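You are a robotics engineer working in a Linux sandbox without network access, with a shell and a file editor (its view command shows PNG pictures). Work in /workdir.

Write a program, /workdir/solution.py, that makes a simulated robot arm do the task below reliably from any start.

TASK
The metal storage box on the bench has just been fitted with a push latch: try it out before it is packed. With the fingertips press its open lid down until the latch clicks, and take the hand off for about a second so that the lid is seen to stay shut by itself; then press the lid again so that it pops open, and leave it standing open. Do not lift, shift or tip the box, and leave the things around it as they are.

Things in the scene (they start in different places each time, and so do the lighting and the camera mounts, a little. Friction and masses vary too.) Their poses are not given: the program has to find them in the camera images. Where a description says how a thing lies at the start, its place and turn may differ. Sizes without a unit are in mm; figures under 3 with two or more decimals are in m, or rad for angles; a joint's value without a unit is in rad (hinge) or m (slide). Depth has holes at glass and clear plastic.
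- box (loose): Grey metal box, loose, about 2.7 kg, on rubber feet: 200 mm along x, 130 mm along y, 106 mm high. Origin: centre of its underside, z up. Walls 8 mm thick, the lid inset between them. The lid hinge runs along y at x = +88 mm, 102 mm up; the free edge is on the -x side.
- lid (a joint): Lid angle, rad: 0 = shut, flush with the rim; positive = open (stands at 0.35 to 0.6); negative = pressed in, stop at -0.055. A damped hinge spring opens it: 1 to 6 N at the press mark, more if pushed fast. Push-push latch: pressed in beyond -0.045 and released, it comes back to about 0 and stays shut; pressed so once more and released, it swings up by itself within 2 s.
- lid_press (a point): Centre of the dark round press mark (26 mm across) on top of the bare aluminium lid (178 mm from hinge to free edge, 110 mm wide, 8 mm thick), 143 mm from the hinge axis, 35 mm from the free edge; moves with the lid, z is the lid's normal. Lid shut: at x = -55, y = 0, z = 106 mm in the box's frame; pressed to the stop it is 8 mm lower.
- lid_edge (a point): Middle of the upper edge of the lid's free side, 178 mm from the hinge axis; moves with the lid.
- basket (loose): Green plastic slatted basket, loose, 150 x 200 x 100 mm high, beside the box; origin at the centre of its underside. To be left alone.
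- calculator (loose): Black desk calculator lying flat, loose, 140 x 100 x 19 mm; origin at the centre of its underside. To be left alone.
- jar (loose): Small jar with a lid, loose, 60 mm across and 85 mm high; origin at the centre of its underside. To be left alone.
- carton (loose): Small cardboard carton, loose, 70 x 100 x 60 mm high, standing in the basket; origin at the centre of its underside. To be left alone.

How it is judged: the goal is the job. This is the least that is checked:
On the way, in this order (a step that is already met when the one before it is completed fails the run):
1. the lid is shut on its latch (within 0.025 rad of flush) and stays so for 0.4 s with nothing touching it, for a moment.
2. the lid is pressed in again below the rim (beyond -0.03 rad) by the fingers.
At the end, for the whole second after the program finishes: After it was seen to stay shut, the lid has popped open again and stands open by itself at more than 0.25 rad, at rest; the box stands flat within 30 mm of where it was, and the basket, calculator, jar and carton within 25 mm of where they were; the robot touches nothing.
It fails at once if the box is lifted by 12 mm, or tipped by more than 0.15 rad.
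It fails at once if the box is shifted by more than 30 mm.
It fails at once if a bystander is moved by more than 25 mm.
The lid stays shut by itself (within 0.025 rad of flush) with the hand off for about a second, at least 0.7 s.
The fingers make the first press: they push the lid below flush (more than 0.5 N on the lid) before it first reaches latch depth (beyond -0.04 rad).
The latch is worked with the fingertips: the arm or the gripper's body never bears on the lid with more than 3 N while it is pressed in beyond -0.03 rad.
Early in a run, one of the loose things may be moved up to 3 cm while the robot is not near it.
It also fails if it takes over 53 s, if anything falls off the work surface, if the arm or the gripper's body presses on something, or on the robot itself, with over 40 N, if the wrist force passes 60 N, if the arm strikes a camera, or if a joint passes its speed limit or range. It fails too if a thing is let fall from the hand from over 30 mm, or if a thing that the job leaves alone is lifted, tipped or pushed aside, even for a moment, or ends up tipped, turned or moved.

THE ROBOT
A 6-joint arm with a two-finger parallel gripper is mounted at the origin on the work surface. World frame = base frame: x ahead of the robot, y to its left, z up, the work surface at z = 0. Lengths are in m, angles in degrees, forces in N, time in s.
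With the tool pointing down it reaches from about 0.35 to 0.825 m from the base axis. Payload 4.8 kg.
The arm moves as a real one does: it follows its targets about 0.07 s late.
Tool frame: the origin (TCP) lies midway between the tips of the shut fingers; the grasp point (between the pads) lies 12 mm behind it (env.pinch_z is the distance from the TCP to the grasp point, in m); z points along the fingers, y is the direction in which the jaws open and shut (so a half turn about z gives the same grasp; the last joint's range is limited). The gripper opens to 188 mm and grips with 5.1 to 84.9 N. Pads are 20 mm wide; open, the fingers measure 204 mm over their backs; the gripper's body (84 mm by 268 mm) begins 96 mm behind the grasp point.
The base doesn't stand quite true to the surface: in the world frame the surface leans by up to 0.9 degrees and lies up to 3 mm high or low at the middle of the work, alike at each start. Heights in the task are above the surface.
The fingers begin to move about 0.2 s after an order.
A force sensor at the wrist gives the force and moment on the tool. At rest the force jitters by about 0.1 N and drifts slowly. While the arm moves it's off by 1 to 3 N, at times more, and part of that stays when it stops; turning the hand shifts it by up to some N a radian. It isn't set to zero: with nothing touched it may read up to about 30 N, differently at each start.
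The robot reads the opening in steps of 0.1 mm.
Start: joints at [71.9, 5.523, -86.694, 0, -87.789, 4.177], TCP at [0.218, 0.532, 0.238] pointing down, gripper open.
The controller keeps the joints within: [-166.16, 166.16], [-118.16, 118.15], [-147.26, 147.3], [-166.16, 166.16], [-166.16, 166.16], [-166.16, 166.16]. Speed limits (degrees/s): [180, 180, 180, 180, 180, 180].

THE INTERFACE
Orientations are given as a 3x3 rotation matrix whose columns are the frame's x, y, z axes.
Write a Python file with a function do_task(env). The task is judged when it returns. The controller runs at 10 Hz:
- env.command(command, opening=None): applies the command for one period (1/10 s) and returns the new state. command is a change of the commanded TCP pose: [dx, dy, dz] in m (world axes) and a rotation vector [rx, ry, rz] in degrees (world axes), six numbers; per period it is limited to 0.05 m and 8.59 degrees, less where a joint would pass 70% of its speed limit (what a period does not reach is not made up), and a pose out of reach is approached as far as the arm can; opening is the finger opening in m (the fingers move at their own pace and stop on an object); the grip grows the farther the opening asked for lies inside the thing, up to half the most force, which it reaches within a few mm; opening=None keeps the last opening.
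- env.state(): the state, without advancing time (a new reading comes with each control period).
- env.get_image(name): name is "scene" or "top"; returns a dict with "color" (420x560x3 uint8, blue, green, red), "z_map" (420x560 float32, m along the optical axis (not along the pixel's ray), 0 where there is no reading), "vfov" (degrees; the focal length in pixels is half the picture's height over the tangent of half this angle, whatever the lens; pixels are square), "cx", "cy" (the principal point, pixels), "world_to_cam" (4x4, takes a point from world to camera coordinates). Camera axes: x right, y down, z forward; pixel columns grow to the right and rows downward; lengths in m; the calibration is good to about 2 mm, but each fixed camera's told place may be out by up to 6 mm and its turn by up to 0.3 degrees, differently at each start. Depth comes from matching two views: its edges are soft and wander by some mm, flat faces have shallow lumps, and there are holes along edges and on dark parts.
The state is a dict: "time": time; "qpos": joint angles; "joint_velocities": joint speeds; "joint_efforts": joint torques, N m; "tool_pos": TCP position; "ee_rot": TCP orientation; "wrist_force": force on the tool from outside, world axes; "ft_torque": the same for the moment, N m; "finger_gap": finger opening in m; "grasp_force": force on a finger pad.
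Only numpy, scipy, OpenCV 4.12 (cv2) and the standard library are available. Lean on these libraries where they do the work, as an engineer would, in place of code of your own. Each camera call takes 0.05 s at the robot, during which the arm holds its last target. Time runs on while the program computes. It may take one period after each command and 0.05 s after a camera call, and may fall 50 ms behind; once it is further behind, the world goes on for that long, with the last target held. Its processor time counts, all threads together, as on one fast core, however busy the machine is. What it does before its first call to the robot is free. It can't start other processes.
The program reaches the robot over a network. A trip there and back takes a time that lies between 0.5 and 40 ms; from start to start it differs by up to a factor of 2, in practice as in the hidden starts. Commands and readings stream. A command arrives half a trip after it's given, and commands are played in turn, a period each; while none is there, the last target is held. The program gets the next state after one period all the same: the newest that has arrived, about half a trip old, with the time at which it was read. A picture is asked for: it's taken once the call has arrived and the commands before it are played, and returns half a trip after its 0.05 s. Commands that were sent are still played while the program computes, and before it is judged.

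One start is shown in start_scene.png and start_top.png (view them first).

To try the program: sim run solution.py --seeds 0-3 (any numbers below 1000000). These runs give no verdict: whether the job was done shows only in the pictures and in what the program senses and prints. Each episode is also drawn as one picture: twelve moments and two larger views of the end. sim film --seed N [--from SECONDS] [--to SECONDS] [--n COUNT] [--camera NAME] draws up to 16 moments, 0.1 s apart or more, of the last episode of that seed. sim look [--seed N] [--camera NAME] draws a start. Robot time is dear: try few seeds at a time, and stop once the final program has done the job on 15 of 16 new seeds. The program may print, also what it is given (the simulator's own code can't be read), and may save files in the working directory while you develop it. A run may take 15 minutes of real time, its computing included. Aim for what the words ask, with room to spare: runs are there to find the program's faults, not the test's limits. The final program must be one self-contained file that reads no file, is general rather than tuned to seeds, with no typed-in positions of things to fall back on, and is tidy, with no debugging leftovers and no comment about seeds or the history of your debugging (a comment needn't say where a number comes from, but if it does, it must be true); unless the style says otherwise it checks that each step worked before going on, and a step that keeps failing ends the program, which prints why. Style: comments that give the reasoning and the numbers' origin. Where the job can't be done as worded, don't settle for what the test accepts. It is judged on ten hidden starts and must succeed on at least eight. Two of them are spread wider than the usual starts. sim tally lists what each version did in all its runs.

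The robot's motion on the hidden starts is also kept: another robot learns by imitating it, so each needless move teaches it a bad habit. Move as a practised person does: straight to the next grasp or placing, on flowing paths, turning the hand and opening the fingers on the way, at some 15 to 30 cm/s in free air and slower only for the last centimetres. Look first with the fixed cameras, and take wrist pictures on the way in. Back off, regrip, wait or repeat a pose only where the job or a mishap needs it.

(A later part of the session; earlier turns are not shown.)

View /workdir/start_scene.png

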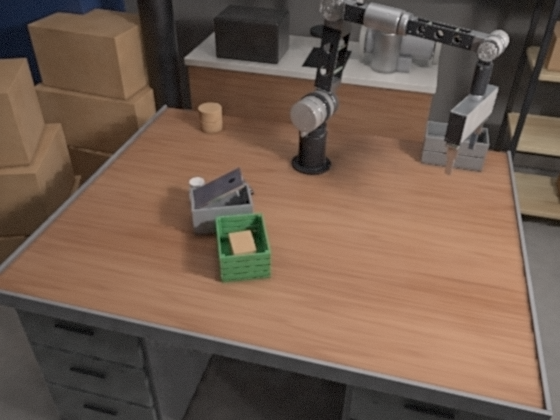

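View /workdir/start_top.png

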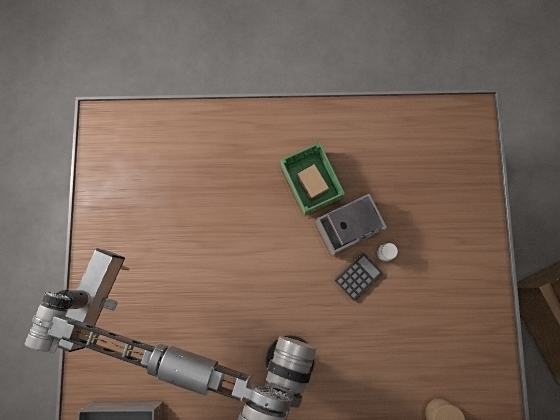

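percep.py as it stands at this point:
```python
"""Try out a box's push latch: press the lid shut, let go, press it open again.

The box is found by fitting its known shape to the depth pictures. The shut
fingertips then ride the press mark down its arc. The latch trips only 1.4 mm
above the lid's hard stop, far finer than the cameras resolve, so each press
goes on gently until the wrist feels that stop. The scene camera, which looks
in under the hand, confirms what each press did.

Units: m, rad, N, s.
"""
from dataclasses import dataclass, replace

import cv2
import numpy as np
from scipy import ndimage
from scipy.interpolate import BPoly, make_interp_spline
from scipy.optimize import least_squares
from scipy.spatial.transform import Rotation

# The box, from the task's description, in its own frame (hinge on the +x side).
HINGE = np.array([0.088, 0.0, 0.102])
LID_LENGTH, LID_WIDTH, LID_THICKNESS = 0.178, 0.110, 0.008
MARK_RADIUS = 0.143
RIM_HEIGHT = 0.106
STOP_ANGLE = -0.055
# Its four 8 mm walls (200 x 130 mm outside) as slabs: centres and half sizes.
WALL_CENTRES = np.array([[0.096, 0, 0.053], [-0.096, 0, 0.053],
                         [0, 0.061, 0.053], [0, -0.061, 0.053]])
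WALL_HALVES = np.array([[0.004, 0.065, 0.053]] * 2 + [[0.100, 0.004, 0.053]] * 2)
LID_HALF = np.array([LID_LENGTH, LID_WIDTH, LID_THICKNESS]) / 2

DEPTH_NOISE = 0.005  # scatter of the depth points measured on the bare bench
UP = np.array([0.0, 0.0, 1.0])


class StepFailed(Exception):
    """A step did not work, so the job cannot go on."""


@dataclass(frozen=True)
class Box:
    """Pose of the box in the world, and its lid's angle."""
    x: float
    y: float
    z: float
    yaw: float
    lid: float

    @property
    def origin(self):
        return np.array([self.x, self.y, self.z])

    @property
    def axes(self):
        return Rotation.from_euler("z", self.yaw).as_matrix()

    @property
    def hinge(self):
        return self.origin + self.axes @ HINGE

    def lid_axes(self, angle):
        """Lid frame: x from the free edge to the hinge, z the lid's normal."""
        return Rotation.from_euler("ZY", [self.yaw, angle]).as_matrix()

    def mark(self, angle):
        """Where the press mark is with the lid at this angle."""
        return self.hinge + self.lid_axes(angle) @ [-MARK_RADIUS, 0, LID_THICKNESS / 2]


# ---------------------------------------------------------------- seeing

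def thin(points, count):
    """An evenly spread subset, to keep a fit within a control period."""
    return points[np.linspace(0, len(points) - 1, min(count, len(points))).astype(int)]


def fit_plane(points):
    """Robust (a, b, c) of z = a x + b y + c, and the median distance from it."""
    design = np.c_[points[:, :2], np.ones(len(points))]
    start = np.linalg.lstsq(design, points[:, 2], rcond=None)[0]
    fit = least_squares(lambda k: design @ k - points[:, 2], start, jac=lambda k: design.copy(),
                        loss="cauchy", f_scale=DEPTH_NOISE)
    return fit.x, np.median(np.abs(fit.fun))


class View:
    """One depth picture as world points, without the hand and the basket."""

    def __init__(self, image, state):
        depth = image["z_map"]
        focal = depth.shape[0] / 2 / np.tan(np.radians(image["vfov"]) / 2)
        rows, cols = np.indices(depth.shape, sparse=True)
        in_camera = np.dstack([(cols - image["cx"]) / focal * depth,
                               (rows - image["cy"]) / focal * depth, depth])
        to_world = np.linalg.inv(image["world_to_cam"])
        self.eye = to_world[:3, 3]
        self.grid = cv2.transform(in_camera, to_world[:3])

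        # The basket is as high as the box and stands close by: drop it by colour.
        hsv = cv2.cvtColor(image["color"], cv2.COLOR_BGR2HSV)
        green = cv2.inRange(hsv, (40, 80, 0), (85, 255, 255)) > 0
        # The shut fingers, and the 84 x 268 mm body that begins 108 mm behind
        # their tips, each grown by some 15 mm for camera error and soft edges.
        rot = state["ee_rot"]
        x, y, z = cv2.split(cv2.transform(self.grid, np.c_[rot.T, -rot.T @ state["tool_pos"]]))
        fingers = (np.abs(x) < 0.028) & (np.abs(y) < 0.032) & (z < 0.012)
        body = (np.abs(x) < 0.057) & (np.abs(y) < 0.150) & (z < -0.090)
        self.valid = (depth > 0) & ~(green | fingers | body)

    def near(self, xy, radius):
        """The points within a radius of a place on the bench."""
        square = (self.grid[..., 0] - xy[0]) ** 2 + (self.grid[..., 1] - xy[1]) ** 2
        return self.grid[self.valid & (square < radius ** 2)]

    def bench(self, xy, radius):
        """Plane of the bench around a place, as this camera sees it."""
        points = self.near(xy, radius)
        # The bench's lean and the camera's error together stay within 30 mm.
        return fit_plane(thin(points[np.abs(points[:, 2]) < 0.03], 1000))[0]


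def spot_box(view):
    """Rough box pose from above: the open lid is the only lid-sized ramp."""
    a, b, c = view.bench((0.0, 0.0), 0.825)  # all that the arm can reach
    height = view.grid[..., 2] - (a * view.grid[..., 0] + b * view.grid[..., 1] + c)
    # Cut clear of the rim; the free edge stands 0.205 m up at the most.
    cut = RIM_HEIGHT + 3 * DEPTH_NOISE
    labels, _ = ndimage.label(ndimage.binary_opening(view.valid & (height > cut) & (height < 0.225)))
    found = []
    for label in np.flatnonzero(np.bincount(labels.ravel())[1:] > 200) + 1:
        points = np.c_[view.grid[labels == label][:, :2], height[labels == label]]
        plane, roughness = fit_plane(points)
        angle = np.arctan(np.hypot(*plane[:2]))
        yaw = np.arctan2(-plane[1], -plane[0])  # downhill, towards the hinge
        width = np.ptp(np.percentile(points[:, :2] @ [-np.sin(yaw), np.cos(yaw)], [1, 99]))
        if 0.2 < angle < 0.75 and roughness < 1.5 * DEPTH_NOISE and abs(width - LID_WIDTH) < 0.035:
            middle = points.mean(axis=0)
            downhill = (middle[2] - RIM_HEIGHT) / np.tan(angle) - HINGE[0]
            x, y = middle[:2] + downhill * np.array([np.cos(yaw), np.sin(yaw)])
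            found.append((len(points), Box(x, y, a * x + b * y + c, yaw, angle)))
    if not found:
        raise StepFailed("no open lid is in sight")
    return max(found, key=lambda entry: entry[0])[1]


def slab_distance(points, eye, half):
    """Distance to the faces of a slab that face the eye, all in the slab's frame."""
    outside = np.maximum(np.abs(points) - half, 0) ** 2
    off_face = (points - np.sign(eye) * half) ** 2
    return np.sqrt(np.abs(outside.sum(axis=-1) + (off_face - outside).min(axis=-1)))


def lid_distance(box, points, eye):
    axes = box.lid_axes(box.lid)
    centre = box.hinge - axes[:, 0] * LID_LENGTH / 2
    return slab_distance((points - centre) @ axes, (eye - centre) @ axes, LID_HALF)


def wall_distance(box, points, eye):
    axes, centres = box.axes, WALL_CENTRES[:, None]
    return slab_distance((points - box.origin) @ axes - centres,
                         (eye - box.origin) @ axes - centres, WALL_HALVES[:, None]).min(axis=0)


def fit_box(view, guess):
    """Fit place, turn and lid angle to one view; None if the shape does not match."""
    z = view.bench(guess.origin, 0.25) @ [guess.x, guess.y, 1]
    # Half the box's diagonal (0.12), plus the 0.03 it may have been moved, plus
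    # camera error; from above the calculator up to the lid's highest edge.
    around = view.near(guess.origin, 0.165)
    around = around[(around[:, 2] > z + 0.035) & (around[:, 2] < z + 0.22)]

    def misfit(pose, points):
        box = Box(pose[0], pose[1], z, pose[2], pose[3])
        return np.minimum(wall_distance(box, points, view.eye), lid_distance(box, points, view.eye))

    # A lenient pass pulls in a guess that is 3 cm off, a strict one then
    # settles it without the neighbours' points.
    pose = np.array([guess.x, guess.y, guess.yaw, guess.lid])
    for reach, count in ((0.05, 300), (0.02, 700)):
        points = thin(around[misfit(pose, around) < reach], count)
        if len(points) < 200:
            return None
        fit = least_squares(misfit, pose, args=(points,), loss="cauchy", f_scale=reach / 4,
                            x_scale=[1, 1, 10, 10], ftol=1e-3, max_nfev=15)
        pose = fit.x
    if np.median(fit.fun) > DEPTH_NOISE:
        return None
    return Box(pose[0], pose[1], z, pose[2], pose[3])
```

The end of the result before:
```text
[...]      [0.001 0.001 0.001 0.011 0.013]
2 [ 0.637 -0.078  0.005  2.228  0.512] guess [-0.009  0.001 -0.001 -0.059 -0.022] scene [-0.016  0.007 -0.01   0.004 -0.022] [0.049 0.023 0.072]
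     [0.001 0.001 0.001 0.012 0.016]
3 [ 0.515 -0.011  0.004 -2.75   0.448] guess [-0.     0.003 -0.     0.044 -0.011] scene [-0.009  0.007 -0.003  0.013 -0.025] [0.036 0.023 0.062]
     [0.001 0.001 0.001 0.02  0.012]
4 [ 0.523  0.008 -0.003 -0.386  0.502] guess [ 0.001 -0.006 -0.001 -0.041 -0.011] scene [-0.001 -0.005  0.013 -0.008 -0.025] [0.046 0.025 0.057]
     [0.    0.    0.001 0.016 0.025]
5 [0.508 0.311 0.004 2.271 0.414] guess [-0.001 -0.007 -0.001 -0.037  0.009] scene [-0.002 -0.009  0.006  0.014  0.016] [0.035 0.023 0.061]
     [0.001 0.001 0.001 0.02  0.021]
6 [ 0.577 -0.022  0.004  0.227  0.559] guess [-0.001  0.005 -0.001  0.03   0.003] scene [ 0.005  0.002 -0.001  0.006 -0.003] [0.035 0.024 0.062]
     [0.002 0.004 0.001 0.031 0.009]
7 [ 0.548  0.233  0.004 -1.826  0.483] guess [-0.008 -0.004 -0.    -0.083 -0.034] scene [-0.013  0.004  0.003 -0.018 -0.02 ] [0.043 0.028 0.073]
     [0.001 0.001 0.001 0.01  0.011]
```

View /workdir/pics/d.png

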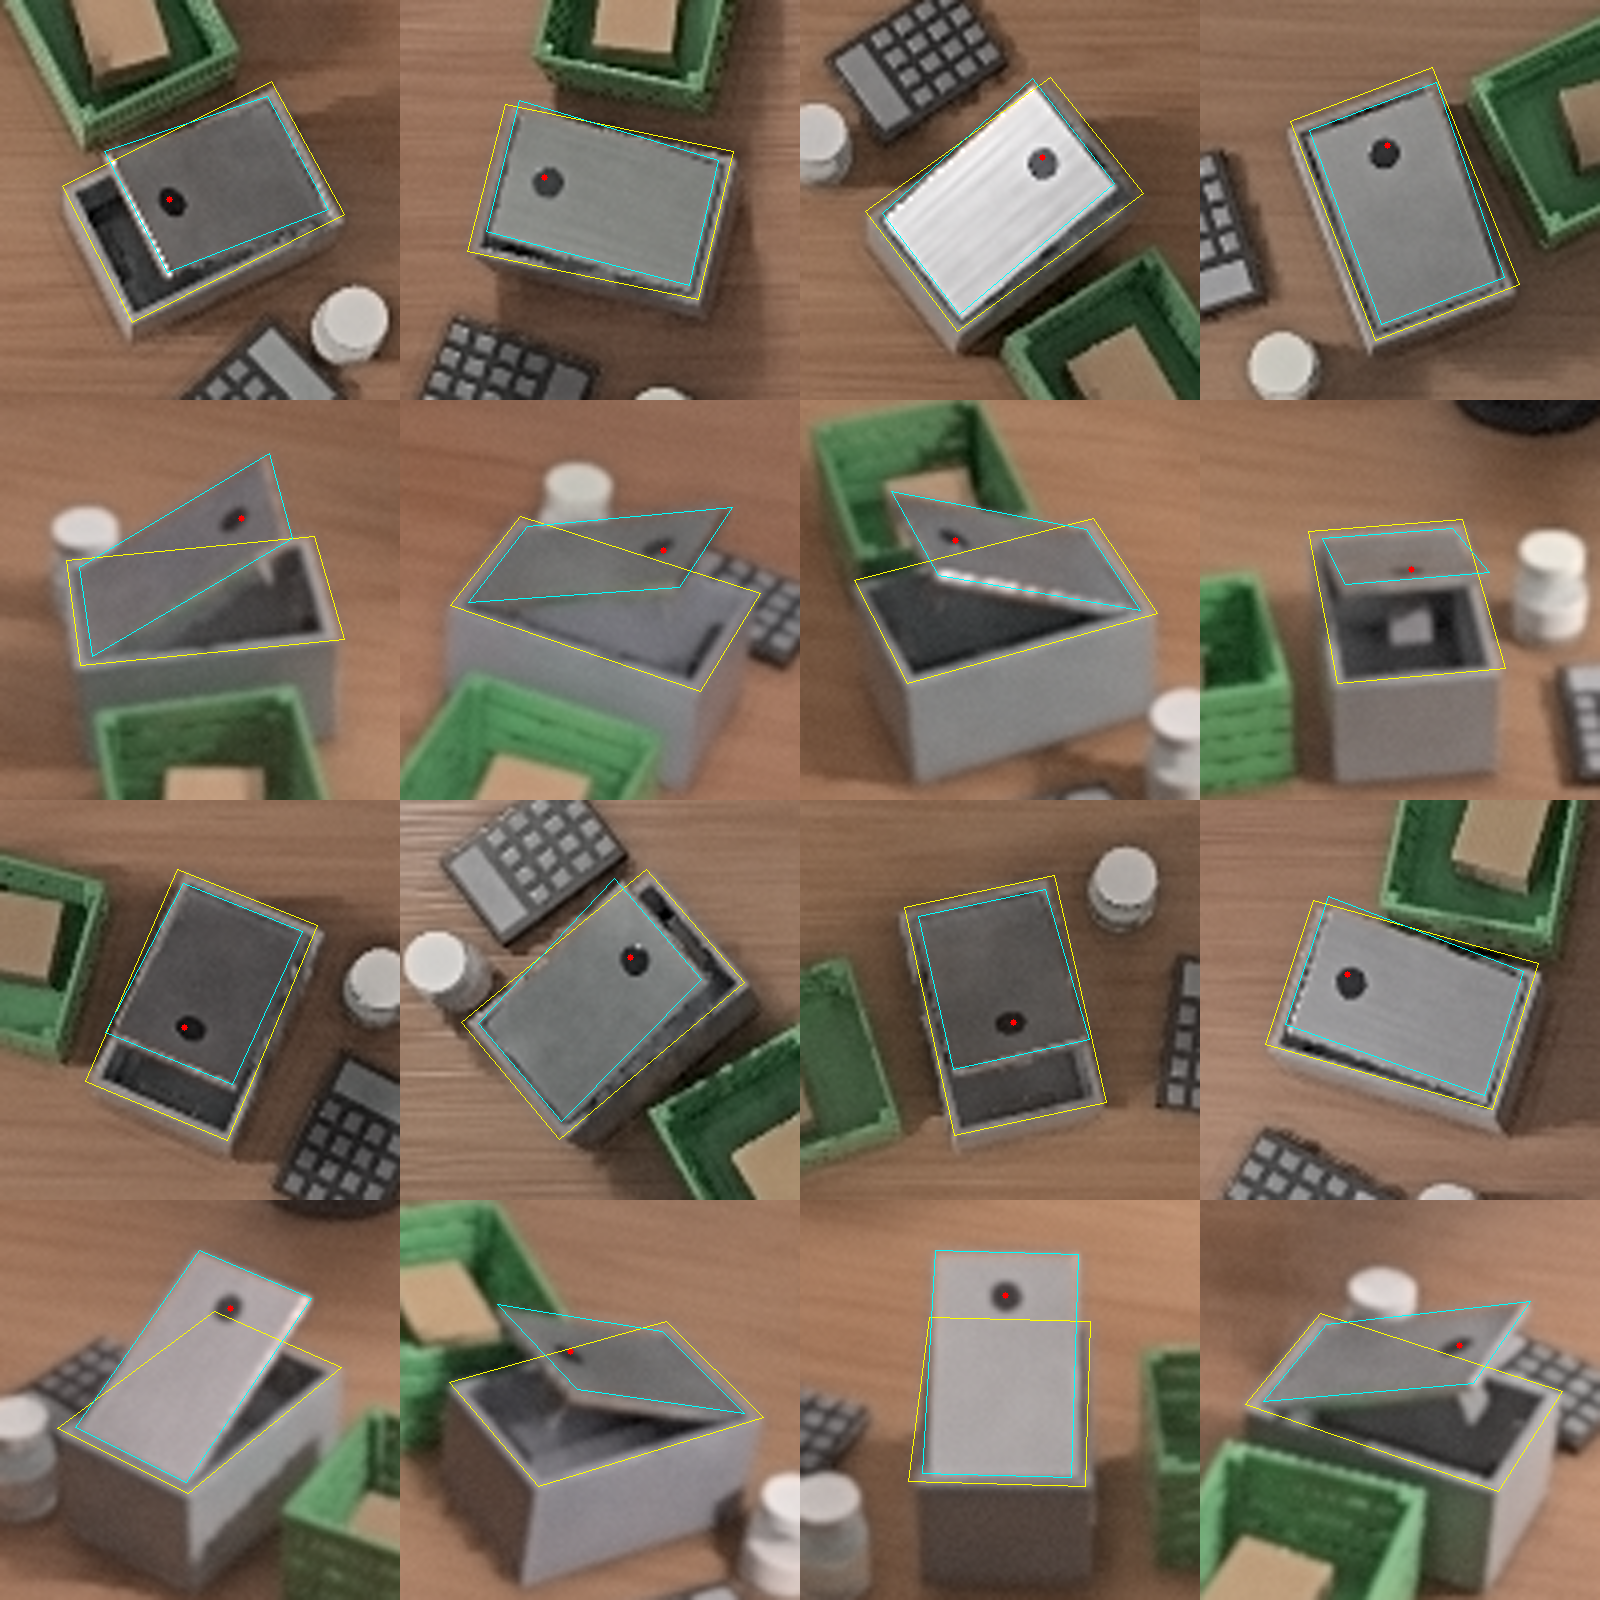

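```bash
cd /workdir; sed -i 's/from scipy.interpolate import .*/from scipy.interpolate import BSpline/' percep.py
cat > motion.py <<'E'


class BoxTracker:
    """Finds the box with both cameras, then follows it with the scene camera.

    The arm hides the box from above once it is over it. Each camera is out by
    its own constant few mm, so the first estimate is the mean of the two, and
    later pictures add only the change that the scene camera has seen since.
    """

    def __init__(self, env):
        self.env = env
        for _ in range(TRIES):
            view = self.view("top")
            guess = spot_box(view)
            above = guess and fit_box(view, guess)
            self.seen = above and fit_box(self.view("scene"), above)
            # Each camera may be some 15 mm out (6 mm, and 0.3 degrees at 1.7 m).
            if self.seen and np.linalg.norm(self.seen.mark(0) - above.mark(0)) < 0.035:
                self.bias = np.subtract(astuple(self.seen), astuple(above)) / 2
                return
        raise StepFailed("the cameras show no box with an open lid")

    @property
    def box(self):
        return replace(Box(*(astuple(self.seen) - self.bias)), lid=self.seen.lid)

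    def view(self, camera):
        return View(self.env.get_image(camera), self.env.state())

    def look(self):
        """Take a fresh picture and return the box as it is now."""
        for _ in range(TRIES):
            seen = fit_box(self.view("scene"), self.seen)
            if seen:
                self.seen = seen
                return self.box
        raise StepFailed("the box can no longer be made out")


# ---------------------------------------------------------------- moving

class Hand:
    """Streams smooth paths to the arm, fingers shut and pointing down."""

    def __init__(self, env):
        self.env = env
        self.state = env.state()
        self.target = np.array(self.state["tool_pos"])
        self.speed = 0.0

    @property
    def lift_force(self):
        return self.state["wrist_force"][2]

    def step(self, target, turn=0.0):
        move = target - self.target
        self.state = self.env.command(np.r_[move, 0, 0, np.degrees(turn)], opening=0.0)
        self.target, self.speed = target, np.linalg.norm(move) / PERIOD

    def hold(self, seconds):
        for _ in range(round(seconds / PERIOD)):
            self.step(self.target)

    def plan(self, corners, speeds, end_speed=0.0):
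        """Targets, one a period, on a path that rounds the corners and ends at the last.

        speeds gives the highest speed on the way to each corner.
        """
        polygon = np.array([self.target, *corners])
        degree = min(2, len(corners))
        knots = np.r_[[0] * degree, np.linspace(0, 1, len(polygon) - degree + 1), [1] * degree]
        along = np.linspace(0, 1, 200)
        path = BSpline(knots, polygon, degree)(along)
        limit = BSpline(knots, np.r_[speeds[0], speeds], degree)(along)
        lengths = np.linalg.norm(np.diff(path, axis=0), axis=1)
        gone = np.r_[0, np.cumsum(lengths)]
        speed = np.min([limit, np.sqrt(self.speed ** 2 + 2 * ACCELERATION * gone),
                        np.sqrt(end_speed ** 2 + 2 * ACCELERATION * (gone[-1] - gone))], axis=0)
        times = np.r_[0, np.cumsum(2 * lengths / (speed[1:] + speed[:-1]))]
        ticks = np.linspace(0, times[-1], int(np.ceil(times[-1] / PERIOD)) + 1)[1:]
        return np.column_stack([np.interp(ticks, times, axis) for axis in path.T])

    def follow(self, targets, turn=0.0):
        """Play the targets in free air, with the turn eased in and out on the way."""
        eased = (1 - np.cos(np.linspace(0, np.pi, len(targets) + 1))) / 2
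        for target, share in zip(targets, np.diff(eased)):
            self.step(target, turn * share)


def turn_to_hinge(state, box):
    """The turn that sets the two fingertips side by side along the hinge.

    Both then bear evenly on the sloping lid, and the gripper's long body stays
    out of the scene camera's sight of it. Returns the turn in the world and the
    time it needs, for the quickest of the equivalent half turns within range.
    """
    base, wrist = np.radians(state["qpos"])[[0, 5]]
    yaw = np.arctan2(state["ee_rot"][1, 0], state["ee_rot"][0, 0])
    x, y, _ = box.mark(0)
    turns = (box.yaw - yaw) % np.pi + np.pi * np.arange(-2, 2)
    # Pointing down, the tool's yaw is the first joint's angle less the last one's.
    wrist_turns = np.arctan2(y, x) - base - turns
    # Easing makes the peak rate pi/2 times the mean.
    times = np.pi / 2 * np.maximum(np.abs(turns) / TOOL_TURN_RATE, np.abs(wrist_turns) / WRIST_TURN_RATE)
    times[np.abs(wrist + wrist_turns) > WRIST_RANGE] = np.inf
    return turns[np.argmin(times)], times.min()


# ---------------------------------------------------------------- the job

def reach_over(hand, box):
    """Fly to just short of the lid, turning the hand and shutting the fingers."""
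    over = box.mark(box.lid) + CLEARANCE * UP
    way = (over - hand.target) * [1, 1, 0]
    distance = np.linalg.norm(way)
    # The last 70 mm are left for the curve down, planned from a fresh picture.
    short = min(0.07, distance / 2)
    turn, turn_time = turn_to_hinge(hand.state, box)
    speed = min(TRAVEL_SPEED, (distance - short) / max(turn_time, SHUTTING_TIME))
    hand.follow(hand.plan([over - way / distance * short], [speed], NEAR_SPEED), turn)
    for _ in range(round(SHUTTING_TIME / PERIOD)):
        if hand.state["finger_gap"] < 0.02:
            return
        hand.hold(PERIOD)
    raise StepFailed("the fingers do not shut")


def press(hand, box):
    """Push the lid, from wherever it stands, down to its stop."""
    unloaded = hand.lift_force
    corners, speeds = [], []
    if box.lid > SHUT_ANGLE:
        over = box.mark(box.lid)
        corners = [np.r_[over[:2], hand.target[2]], over, box.mark(box.lid / 2)]
        speeds = [NEAR_SPEED, LID_SPEED, LID_SPEED]
    swing = hand.plan(corners + [box.mark(0.02)], speeds + [LID_SPEED], PRESS_SPEED)
    depths = np.arange(1, round(0.025 / (PRESS_SPEED * PERIOD))) * PRESS_SPEED * PERIOD
    for target in np.r_[swing, swing[-1] - np.outer(depths, UP)]:
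        hand.step(target)
        if hand.lift_force - unloaded > STOP_FORCE:
            return True
    return False


def latch(hand, tracker):
    box = tracker.look()
    for _ in range(TRIES):
        press(hand, box)
        hand.follow(hand.plan([hand.target + 0.045 * UP], [NEAR_SPEED]))
        hand.hold(0.3)
        box = tracker.look()
        if box.lid < SHUT_ANGLE:
            return
        raise StepFailed("no latch")


def unlatch(hand, tracker, open_angle):
    box = tracker.box
    press(hand, box)
    hand.follow(hand.plan([box.mark(open_angle / 2), box.mark(open_angle) + 0.05 * UP], [NEAR_SPEED] * 2))
    for _ in range(10):
        hand.hold(0.1)
        tracker.look()


def do_task(env):
    cv2.setNumThreads(1)
    try:
        tracker = BoxTracker(env)
        hand = Hand(env)
        open_angle = tracker.box.lid
        reach_over(hand, tracker.box)
        latch(hand, tracker)
        unlatch(hand, tracker, open_angle)
    except StepFailed as failure:
        print(f"Stopped: {failure}.")
E
python3 - <<'E'
s=open('percep.py').read()
s=s.replace("import dataclass, replace","import astuple, dataclass, replace")
s=s.replace('''    if not found:
        raise StepFailed("no open lid is in sight")
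    return max(found, key=lambda entry: entry[0])[1]''','''    return max(found, key=lambda entry: entry[0])[1] if found else None''')
s=s.replace('''UP = np''','''PERIOD = 0.1
TRIES = 3
TRAVEL_SPEED = 0.28
NEAR_SPEED = 0.18
LID_SPEED = 0.08
PRESS_SPEED = 0.01
ACCELERATION = 0.6
TOOL_TURN_RATE = np.radians(80)
WRIST_TURN_RATE = np.radians(105)
WRIST_RANGE = np.radians(150)
SHUTTING_TIME = 1.5
CLEARANCE = 0.07
STOP_FORCE = 13.0
SHUT_ANGLE = 0.1
UP = np''')
s=s.replace('''    pose = np.array([guess.x, guess.y, guess.yaw, guess.lid])
''','''    sample = thin(around, 300)
    pose = min(([guess.x, guess.y, guess.yaw, lid] for lid in (guess.lid, 0.0, 0.15, 0.3, 0.45, 0.6)),
               key=lambda start: np.minimum(misfit(start, sample), 0.02).sum())
''')
open('solution.py','w').write(s+open('motion.py').read())
E
cat > hook.py <<'E'

# ---- development logging only
import pickle, hashlib
_do=do_task; _fit=fit_box
class Spy:
    def __init__(s,e): s.e=e; s.log=[]; s.im=[]; s.fits=[]; s.pinch_z=e.pinch_z; s.s0=e.state()
    def state(s): return s.e.state()
    def command(s,c,opening=None):
        r=s.e.command(c,opening=opening); s.log.append((np.array(c),r)); return r
    def get_image(s,n):
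        r=s.e.get_image(n); s.im.append((n,r,s.e.state())); return r
def do_task(env):
    global fit_box
    spy=Spy(env)
    def fit_box(v,g):
        b=_fit(v,g); print('fit t=%.2f'%env.state()['time'], b and np.round(astuple(b),3).tolist()); spy.fits.append(b and astuple(b)); return b
    try: _do(spy)
    finally:
        h=hashlib.md5(spy.im[0][1]['world_to_cam'].tobytes()).hexdigest()[:6]; print('log',h)
        pickle.dump((spy.s0,spy.log,spy.im,spy.fits),open(f'/workdir/data/r_{h}.pkl','wb'))
E
cat > show.py <<'E'
import pickle,sys,numpy as np
np.set_printoptions(precision=1,suppress=True,linewidth=200,floatmode='fixed')
s0,log,im,fits=pickle.load(open(f'data/r_{sys.argv[1]}.pkl','rb'));p=s0['tool_pos'].copy()
for c,s in log:
    p+=c[:3];print('%.2f v%4.0f rz%5.1f'%(s['time'],np.linalg.norm(c[:3])*1e4,c[5]),p*1e3,s['tool_pos']*1e3,s['wrist_force']-s0['wrist_force'],'%.1f %.0f'%(s['finger_gap']*1e3,s['grasp_force']))
E
cat solution.py hook.py > dev.py; sim run dev.py --seeds 0; python3 show.py 992799; ls pics
```

```text
seed 0: ran (14.65 s, 0.49 s of it while the program computed)
  peaks (forces smoothed over 0.04 s; joint_speed as a share of its limit): {'wrist_N': 15.29, 'joint_speed': 0.35}
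  printed:
    fit t=0.12 [0.593, -0.078, 0.001, -1.104, 0.53]
    fit t=0.24 [0.58, -0.072, 0.01, -1.113, 0.553]
    fit t=2.82 [0.58, -0.073, 0.01, -1.123, 0.547]
    fit t=7.65 [0.578, -0.07, 0.011, -1.112, -0.004]
    fit t=11.52 [0.579, -0.072, 0.011, -1.11, 0.312]
    fit t=11.68 [0.579, -0.071, 0.01, -1.118, 0.33]
    fit t=11.92 [0.578, -0.071, 0.011, -1.116, 0.331]
    fit t=12.13 [0.579, -0.072, 0.011, -1.112, 0.337]
    fit t=12.30 [0.58, -0.072, 0.011, -1.123, 0.336]
    fit t=12.47 [0.578, -0.07, 0.01, -1.125, 0.348]
    fit t=12.70 [0.58, -0.073, 0.011, -1.123, 0.345]
    fit t=12.88 [0.579, -0.072, 0.011, -1.128, 0.346]
    fit t=13.11 [0.578, -0.07, 0.011, -1.124, 0.353]
    fit t=13.28 [0.58, -0.072, 0.011, -1.112, 0.343]
    log 992799
seed 0 drawn, picture: /workdir/pics/film_9_0.png
1 run
0.34 v  30 rz  0.2 [218.6 531.1 238.2] [217.0 533.6 238.7] [-0.7  0.5 -0.5] 188.2 0
0.44 v  86 rz  0.6 [223.0 523.8 238.5] [217.8 531.9 241.2] [-0.0 -0.1  0.9] 188.2 0
0.54 v 143 rz  0.9 [230.5 511.6 238.9] [223.5 522.4 241.0] [-0.4  0.3 -1.9] 176.6 0
0.64 v 201 rz  1.3 [241.0 494.5 239.5] [232.3 508.3 241.3] [-1.1  2.0 -0.0] 154.1 0
0.74 v 257 rz  1.6 [254.4 472.6 240.2] [243.9 490.0 242.0] [-3.0  0.1 -0.3] 130.1 0
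0.84 v 274 rz  2.0 [268.8 449.2 241.0] [257.9 467.7 243.0] [-0.8 -0.3  0.1] 105.9 0
0.94 v 274 rz  2.2 [283.1 425.9 241.8] [272.5 444.4 244.0] [-0.9 -1.0 -1.1] 81.7 0
1.04 v 274 rz  2.5 [297.4 402.5 242.6] [287.0 421.0 244.9] [0.3 1.1 0.7] 57.5 0
1.14 v 274 rz  2.7 [311.7 379.2 243.4] [301.5 397.7 245.7] [0.1 1.1 0.3] 33.3 0
1.24 v 274 rz  2.9 [326.0 355.8 244.2] [316.0 374.3 246.6] [-1.1  1.2 -0.2] 9.3 0
1.34 v 274 rz  3.0 [340.3 332.5 245.0] [330.5 351.0 247.4] [-1.1  1.1 -1.8] 1.1 0
1.44 v 274 rz  3.0 [354.6 309.1 245.9] [345.0 327.7 248.3] [-0.1 -1.3 -0.2] 0.5 0
1.54 v 274 rz  3.1 [368.9 285.8 246.7] [359.5 304.3 249.1] [-0.8  1.6  0.0] 0.5 0
1.64 v 274 rz  3.0 [383.2 262.4 247.5] [373.9 281.0 249.9] [0.3 0.4 2.3] 0.5 0
1.74 v 274 rz  3.0 [397.5 239.0 248.3] [388.4 257.6 250.7] [-0.0  0.7  0.3] 0.5 0
1.84 v 274 rz  2.9 [411.9 215.7 249.1] [402.6 234.0 251.0] [ 0.5  0.3 -0.4] 0.5 0
1.94 v 274 rz  2.7 [426.2 192.3 249.9] [415.4 209.7 251.3] [ 1.0 -0.2 -0.5] 0.5 0
2.04 v 274 rz  2.5 [440.5 169.0 250.7] [429.0 186.0 252.2] [ 0.7  0.4 -0.3] 0.5 0
2.14 v 274 rz  2.2 [454.8 145.6 251.5] [443.3 162.8 253.1] [-1.7  1.3  0.4] 0.5 0
2.24 v 274 rz  2.0 [469.1 122.3 252.3] [457.5 139.5 254.0] [ 0.1 -0.7  0.3] 0.5 0
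2.34 v 274 rz  1.6 [483.4  98.9 253.1] [471.7 116.2 254.8] [0.1 1.2 0.0] 0.5 0
2.44 v 274 rz  1.3 [497.7  75.6 253.9] [485.9  93.0 255.7] [-0.5  1.4 -1.3] 0.5 0
2.54 v 274 rz  0.9 [512.0  52.2 254.7] [500.1  69.8 256.6] [-2.5 -0.2  0.3] 0.5 0
2.64 v 260 rz  0.6 [525.6  30.1 255.4] [514.3  46.8 257.4] [-0.5 -0.5 -0.3] 0.5 0
2.74 v 205 rz  0.2 [536.3  12.6 256.1] [528.0  25.1 258.0] [ 0.3  1.2 -1.9] 0.5 0
2.92 v 173 rz  0.0 [545.2  -2.2 255.4] [536.1   8.3 258.5] [-2.8 -0.6  2.1] 0.5 0
3.02 v 171 rz  0.0 [554.0 -16.7 253.1] [546.7  -6.8 256.7] [-1.3 -2.8  1.9] 0.5 0
3.12 v 166 rz  0.0 [562.2 -30.2 248.2] [556.5 -24.3 253.0] [ 0.2 -2.1  0.0] 0.5 0
3.22 v 156 rz  0.0 [568.9 -41.2 239.3] [565.2 -36.6 246.4] [-0.9 -1.7  1.3] 0.5 0
3.32 v 140 rz  0.0 [572.1 -46.5 226.7] [571.4 -45.5 236.7] [ 0.0 -2.4 -1.0] 0.5 0
3.42 v 125 rz  0.0 [572.4 -46.9 214.2] [575.6 -49.2 226.2] [-1.3 -1.7  1.1] 0.5 0
3.52 v 110 rz  0.0 [572.2 -46.5 203.3] [574.8 -48.7 213.1] [ 0.0  0.5 -1.0] 0.5 0
3.62 v  98 rz  0.0 [571.7 -45.6 193.5] [573.9 -48.3 201.8] [-1.0 -0.3 -1.2] 0.5 0
3.72 v  89 rz  0.0 [571.1 -44.4 184.8] [572.9 -47.9 191.9] [-0.9 -0.7 -0.1] 0.5 0
3.82 v  82 rz  0.0 [570.3 -42.6 176.8] [572.0 -46.3 183.7] [0.2 0.5 2.4] 0.5 1
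3.92 v  78 rz  0.0 [569.2 -40.3 169.4] [570.3 -42.9 175.8] [-0.4  0.4  1.8] 0.5 1
4.02 v  77 rz  0.0 [567.8 -37.6 162.4] [568.6 -39.2 168.0] [-1.0  0.5  2.8] 0.5 1
4.12 v  77 rz  0.0 [566.7 -35.2 155.1] [567.3 -36.5 160.6] [-0.3  0.9  3.5] 0.5 1
4.22 v  77 rz  0.0 [565.7 -33.1 147.8] [566.3 -34.6 153.5] [-0.9  1.0  4.3] 0.5 1
4.32 v  77 rz  0.0 [564.8 -31.4 140.3] [565.6 -33.1 146.5] [-1.5  2.2  4.6] 0.5 2
4.42 v  77 rz  0.0 [564.0 -29.8 132.8] [564.9 -31.6 138.8] [-2.7  3.1  4.7] 0.5 2
4.52 v  77 rz  0.0 [563.3 -28.3 125.3] [564.3 -30.1 131.2] [-2.1  3.6  4.5] 0.5 2
4.62 v  76 rz  0.0 [562.7 -27.0 117.9] [563.8 -28.9 123.6] [-2.2  3.2  5.0] 0.5 2
4.72 v  38 rz  0.0 [562.4 -26.4 114.2] [563.4 -28.1 116.9] [-1.6  2.6  3.9] 0.5 2
4.82 v  10 rz  0.0 [562.4 -26.4 113.2] [563.3 -27.8 113.9] [-1.3  2.6  3.4] 0.5 2
4.92 v  10 rz  0.0 [562.4 -26.4 112.2] [563.3 -27.8 113.1] [-1.6  3.0  4.4] 0.5 2
5.02 v  10 rz  0.0 [562.4 -26.4 111.2] [563.2 -27.7 112.2] [-1.9  3.0  4.2] 0.5 2
5.12 v  10 rz  0.0 [562.4 -26.4 110.2] [563.2 -27.6 111.2] [-2.4  3.4  4.2] 0.5 2
5.22 v  10 rz  0.0 [562.4 -26.4 109.2] [563.2 -27.6 110.2] [-2.0  3.2  4.5] 0.5 2
5.32 v  10 rz  0.0 [562.4 -26.4 108.2] [563.2 -27.5 109.1] [-2.2  3.7  4.1] 0.5 2
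5.42 v  10 rz  0.0 [562.4 -26.4 107.2] [563.2 -27.5 108.1] [-2.4  4.3  4.1] 0.5 2
5.52 v  10 rz  0.0 [562.4 -26.4 106.2] [563.2 -27.6 107.1] [-2.7  4.0  4.8] 0.5 2
5.62 v  10 rz  0.0 [562.4 -26.4 105.2] [563.2 -27.6 106.2] [-2.8  4.9  4.8] 0.5 2
5.72 v  10 rz  0.0 [562.4 -26.4 104.2] [563.2 -27.6 105.2] [-2.5  4.6  4.9] 0.5 2
5.82 v  10 rz  0.0 [562.4 -26.4 103.2] [563.2 -27.6 104.3] [-2.6  4.9  5.1] 0.5 3
5.92 v  10 rz  0.0 [562.4 -26.4 102.2] [563.2 -27.6 103.3] [-2.5  4.9  5.3] 0.5 3
6.02 v  10 rz  0.0 [562.4 -26.4 101.2] [563.3 -27.6 102.3] [-2.8  5.2  5.3] 0.5 3
6.12 v  10 rz  0.0 [562.4 -26.4 100.2] [563.2 -27.6 101.3] [-2.8  5.2  5.1] 0.5 3
6.22 v  10 rz  0.0 [562.4 -26.4  99.2] [563.3 -27.6 100.3] [-2.8  4.5  5.3] 0.5 3
6.32 v  10 rz  0.0 [562.4 -26.4  98.2] [563.3 -27.6  99.3] [-2.9  4.7  5.4] 0.5 3
6.42 v  10 rz  0.0 [562.4 -26.4  97.2] [563.3 -27.6  98.7] [-3.6  5.3  7.6] 0.5 4
6.52 v  10 rz  0.0 [562.4 -26.4  96.2] [563.3 -27.6  98.3] [-4.5  5.3 10.4] 0.5 5
6.62 v  10 rz  0.0 [562.4 -26.4  95.2] [563.3 -27.6  97.9] [-5.2  5.9 13.1] 0.5 7
6.72 v  32 rz  0.0 [562.4 -26.4  98.4] [563.3 -27.6  97.8] [-5.4  5.7 13.4] 0.5 7
6.82 v  79 rz  0.0 [562.4 -26.4 106.4] [563.2 -27.6  98.2] [-0.6  5.1  7.8] 0.5 4
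6.92 v 126 rz  0.0 [562.4 -26.4 119.0] [563.1 -29.2 102.8] [-1.5 -0.1 -0.8] 0.5 0
7.02 v 118 rz  0.0 [562.4 -26.4 130.7] [563.2 -29.5 116.9] [-0.7 -0.3  0.5] 0.5 0
7.12 v  71 rz  0.0 [562.4 -26.4 137.8] [564.0 -29.5 130.2] [-0.8  0.5  1.7] 0.5 0
7.22 v  24 rz  0.0 [562.4 -26.4 140.2] [564.1 -29.5 137.5] [-0.6  0.4  0.6] 0.5 0
7.32 v   0 rz  0.0 [562.4 -26.4 140.2] [563.7 -29.5 139.7] [-0.3 -0.1  0.2] 0.5 0
7.42 v   0 rz  0.0 [562.4 -26.4 140.2] [563.3 -28.9 139.7] [-0.8  0.0 -0.2] 0.5 0
7.52 v   0 rz  0.0 [562.4 -26.4 140.2] [563.2 -28.6 139.9] [-0.4 -0.1 -0.2] 0.5 0
7.75 v  23 rz  0.0 [562.1 -26.2 137.9] [563.4 -28.3 140.3] [-0.5  0.0 -0.3] 0.5 0
7.85 v  64 rz  0.0 [561.4 -25.6 131.6] [564.1 -28.2 139.8] [ 0.1 -0.6  1.6] 0.5 0
7.95 v  70 rz  0.0 [560.7 -25.0 124.7] [564.2 -27.4 134.0] [-1.0 -0.0  0.3] 0.5 0
8.05 v  67 rz  0.0 [559.9 -24.3 118.0] [562.8 -26.7 127.2] [-0.8  0.4 -0.1] 0.5 0
8.15 v  32 rz  0.0 [559.5 -24.1 114.9] [561.2 -25.9 120.0] [-1.4 -0.5 -0.9] 0.5 0
8.25 v  10 rz  0.0 [559.5 -24.1 113.9] [560.5 -25.6 116.4] [-0.6 -0.4 -0.3] 0.5 0
8.35 v  10 rz  0.0 [559.5 -24.1 112.9] [560.7 -25.6 114.9] [-0.9 -0.6  0.6] 0.5 0
8.45 v  10 rz  0.0 [559.5 -24.1 111.9] [560.6 -25.6 113.5] [-1.0 -0.1  0.3] 0.5 0
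8.55 v  10 rz  0.0 [559.5 -24.1 110.9] [560.5 -25.6 112.2] [-0.5 -0.2 -0.0] 0.5 0
8.65 v  10 rz  0.0 [559.5 -24.1 109.9] [560.5 -25.6 111.1] [-0.6 -0.7 -0.3] 0.5 0
8.75 v  10 rz  0.0 [559.5 -24.1 108.9] [560.5 -25.6 110.0] [-0.3  0.0  0.1] 0.5 0
8.85 v  10 rz  0.0 [559.5 -24.1 107.9] [560.5 -25.6 109.0] [-0.8  0.1 -0.2] 0.5 0
8.95 v  10 rz  0.0 [559.5 -24.1 106.9] [560.5 -25.6 108.0] [-1.1 -0.3 -0.0] 0.5 0
9.05 v  10 rz  0.0 [559.5 -24.1 105.9] [560.5 -25.6 106.9] [-0.9 -0.4  0.9] 0.5 1
9.15 v  10 rz  0.0 [559.5 -24.1 104.9] [560.5 -25.6 106.7] [-0.8  0.1  4.2] 0.5 2
9.25 v  10 rz  0.0 [559.5 -24.1 103.9] [560.5 -25.5 105.9] [-0.9  0.4  4.7] 0.5 2
9.35 v  10 rz  0.0 [559.5 -24.1 102.9] [560.5 -25.5 104.7] [-0.6  0.7  4.8] 0.5 2
9.45 v  10 rz  0.0 [559.5 -24.1 101.9] [560.5 -25.5 103.4] [-0.8  0.9  5.2] 0.5 2
9.55 v  10 rz  0.0 [559.5 -24.1 100.9] [560.5 -25.5 102.3] [-0.6  0.9  4.9] 0.5 3
9.65 v  10 rz  0.0 [559.5 -24.1  99.9] [560.5 -25.5 101.2] [-0.6  0.5  5.3] 0.5 3
9.75 v  10 rz  0.0 [559.5 -24.1  98.9] [560.5 -25.5 100.2] [-0.8  0.6  5.2] 0.5 3
9.85 v  10 rz  0.0 [559.5 -24.1  97.9] [560.5 -25.5  99.2] [-0.7  0.8  5.6] 0.5 3
9.95 v  10 rz  0.0 [559.5 -24.1  96.9] [560.5 -25.5  98.6] [-0.9  1.0  7.4] 0.5 4
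10.05 v  10 rz  0.0 [559.5 -24.1  95.9] [560.5 -25.5  98.2] [-1.0  1.3  9.5] 0.5 5
10.15 v  10 rz  0.0 [559.5 -24.1  94.9] [560.5 -25.5  97.9] [-0.9  1.6 11.7] 0.5 6
10.25 v  10 rz  0.0 [559.5 -24.1  93.9] [560.5 -25.5  97.6] [-2.1  1.7 14.5] 0.5 7
10.35 v  39 rz  0.0 [559.7 -24.5  97.8] [560.5 -25.5  97.4] [-1.8  1.5 14.6] 0.5 7
10.45 v  98 rz  0.0 [560.3 -25.5 107.5] [560.5 -25.5  98.1] [-0.7  1.3  6.4] 0.5 4
10.55 v 156 rz  0.0 [561.2 -27.4 123.0] [559.2 -25.7 104.3] [-0.4  0.2 -1.4] 0.5 0
10.65 v 178 rz  0.0 [562.3 -29.7 140.5] [559.3 -27.6 122.0] [-0.2 -1.0  1.0] 0.5 0
10.75 v 178 rz  0.0 [563.6 -32.1 158.1] [561.8 -29.8 140.4] [-0.6 -1.5  1.2] 0.5 0
10.85 v 178 rz  0.0 [564.9 -34.8 175.7] [563.6 -32.3 158.0] [-1.2 -1.2 -1.0] 0.5 0
10.95 v 178 rz  0.0 [566.3 -37.5 193.2] [565.0 -35.0 175.6] [ 0.6 -0.9 -0.2] 0.5 0
11.05 v 178 rz  0.0 [567.7 -40.4 210.7] [566.6 -37.8 193.0] [1.1 0.3 0.0] 0.5 0
11.15 v 146 rz  0.0 [568.9 -42.9 225.0] [568.4 -40.6 209.9] [-1.3  0.1 -0.3] 0.5 0
11.25 v  88 rz  0.0 [569.7 -44.4 233.7] [570.0 -43.3 224.3] [-0.4  0.2  1.3] 0.5 0
11.35 v  29 rz  0.0 [569.9 -44.9 236.5] [570.9 -45.1 232.8] [-0.8 -0.5  1.1] 0.5 0
11.45 v   0 rz  0.0 [569.9 -44.9 236.5] [570.9 -45.9 235.5] [-0.6 -0.4 -0.1] 0.5 0
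11.62 v   0 rz  0.0 [569.9 -44.9 236.5] [570.7 -46.3 236.0] [-0.7 -0.1 -0.2] 0.5 0
11.78 v   0 rz  0.0 [569.9 -44.9 236.5] [570.8 -46.4 236.5] [-0.3 -0.2 -0.1] 0.5 0
12.02 v   0 rz  0.0 [569.9 -44.9 236.5] [570.9 -46.4 236.8] [-0.4 -0.0 -0.3] 0.5 0
12.23 v   0 rz  0.0 [569.9 -44.9 236.5] [570.9 -46.4 236.8] [-0.4  0.1 -0.2] 0.5 0
12.40 v   0 rz  0.0 [569.9 -44.9 236.5] [570.9 -46.4 236.8] [-0.5  0.0 -0.1] 0.5 0
12.57 v   0 rz  0.0 [569.9 -44.9 236.5] [570.9 -46.4 236.9] [-0.4  0.0 -0.3] 0.5 0
12.80 v   0 rz  0.0 [569.9 -44.9 236.5] [570.9 -46.4 236.9] [-0.4  0.1 -0.1] 0.5 0
12.97 v   0 rz  0.0 [569.9 -44.9 236.5] [570.9 -46.4 236.9] [-0.4  0.0 -0.2] 0.5 0
13.21 v   0 rz  0.0 [569.9 -44.9 236.5] [570.9 -46.4 236.9] [-0.4 -0.0 -0.2] 0.5 0
all_scene.png
all_top.png
d.png
film_9_0.png
```

View /workdir/pics/film_9_0.png

```bash
cd /workdir; sim film --seed 0 --from 10.2 --to 12.5 --n 12; sim tally
```

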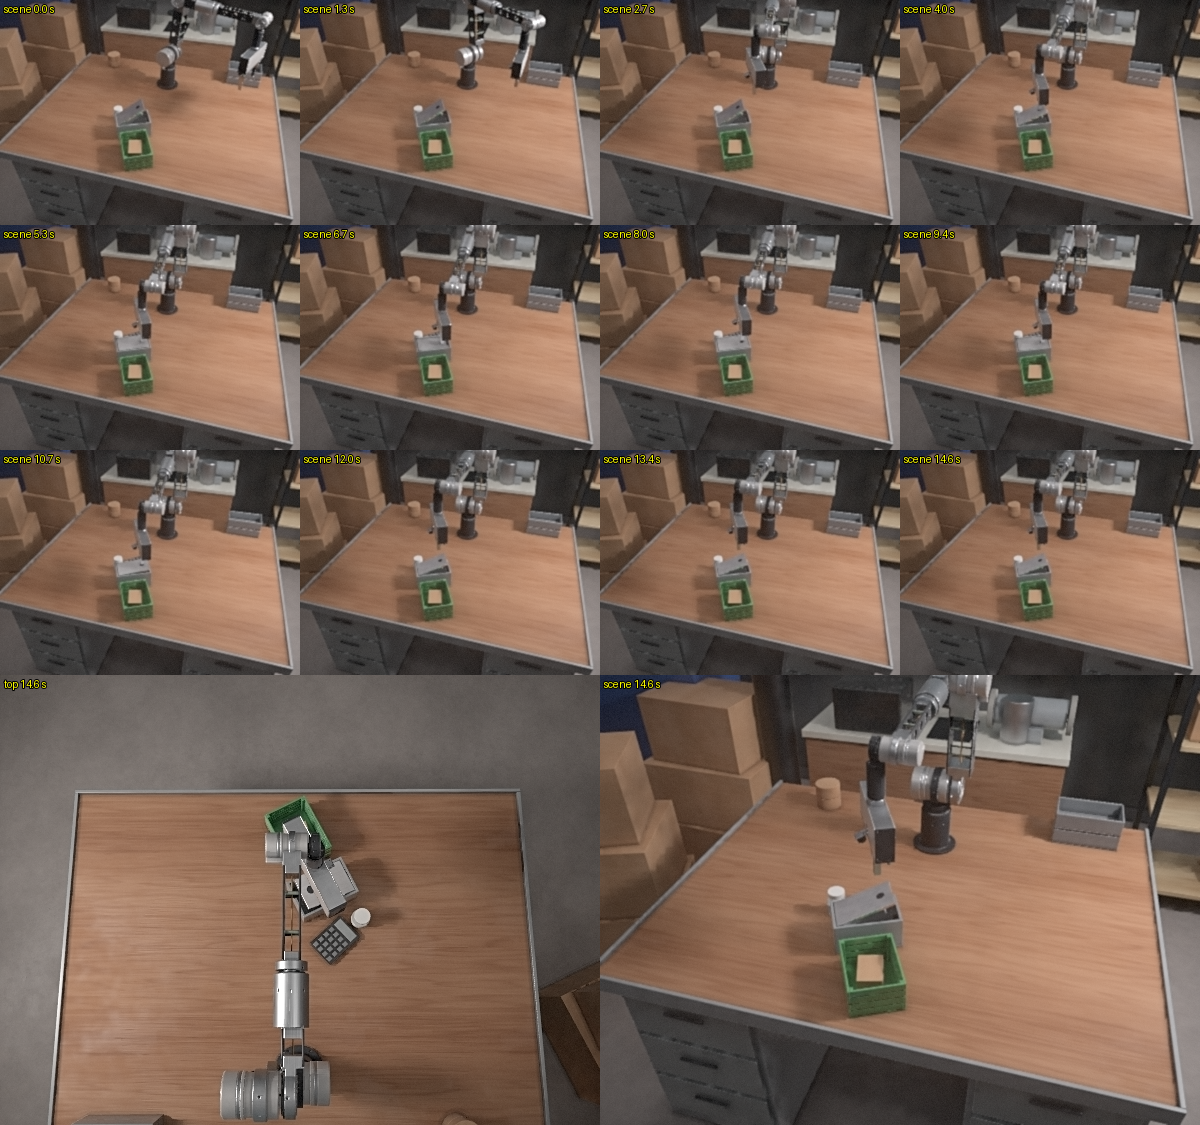

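```text
picture: /workdir/pics/part_0_0.png
version 1, grab.py: 8 runs, on seeds 0-7; peak wrist force 0 N, highest fall 0 mm, largest shift of a thing to be left alone 0 mm
version 2, dev.py: 1 runs, on seeds 0; peak wrist force 15 N, highest fall 0 mm, largest shift of a thing to be left alone 0 mm
The program as it stands hasn't run.
```

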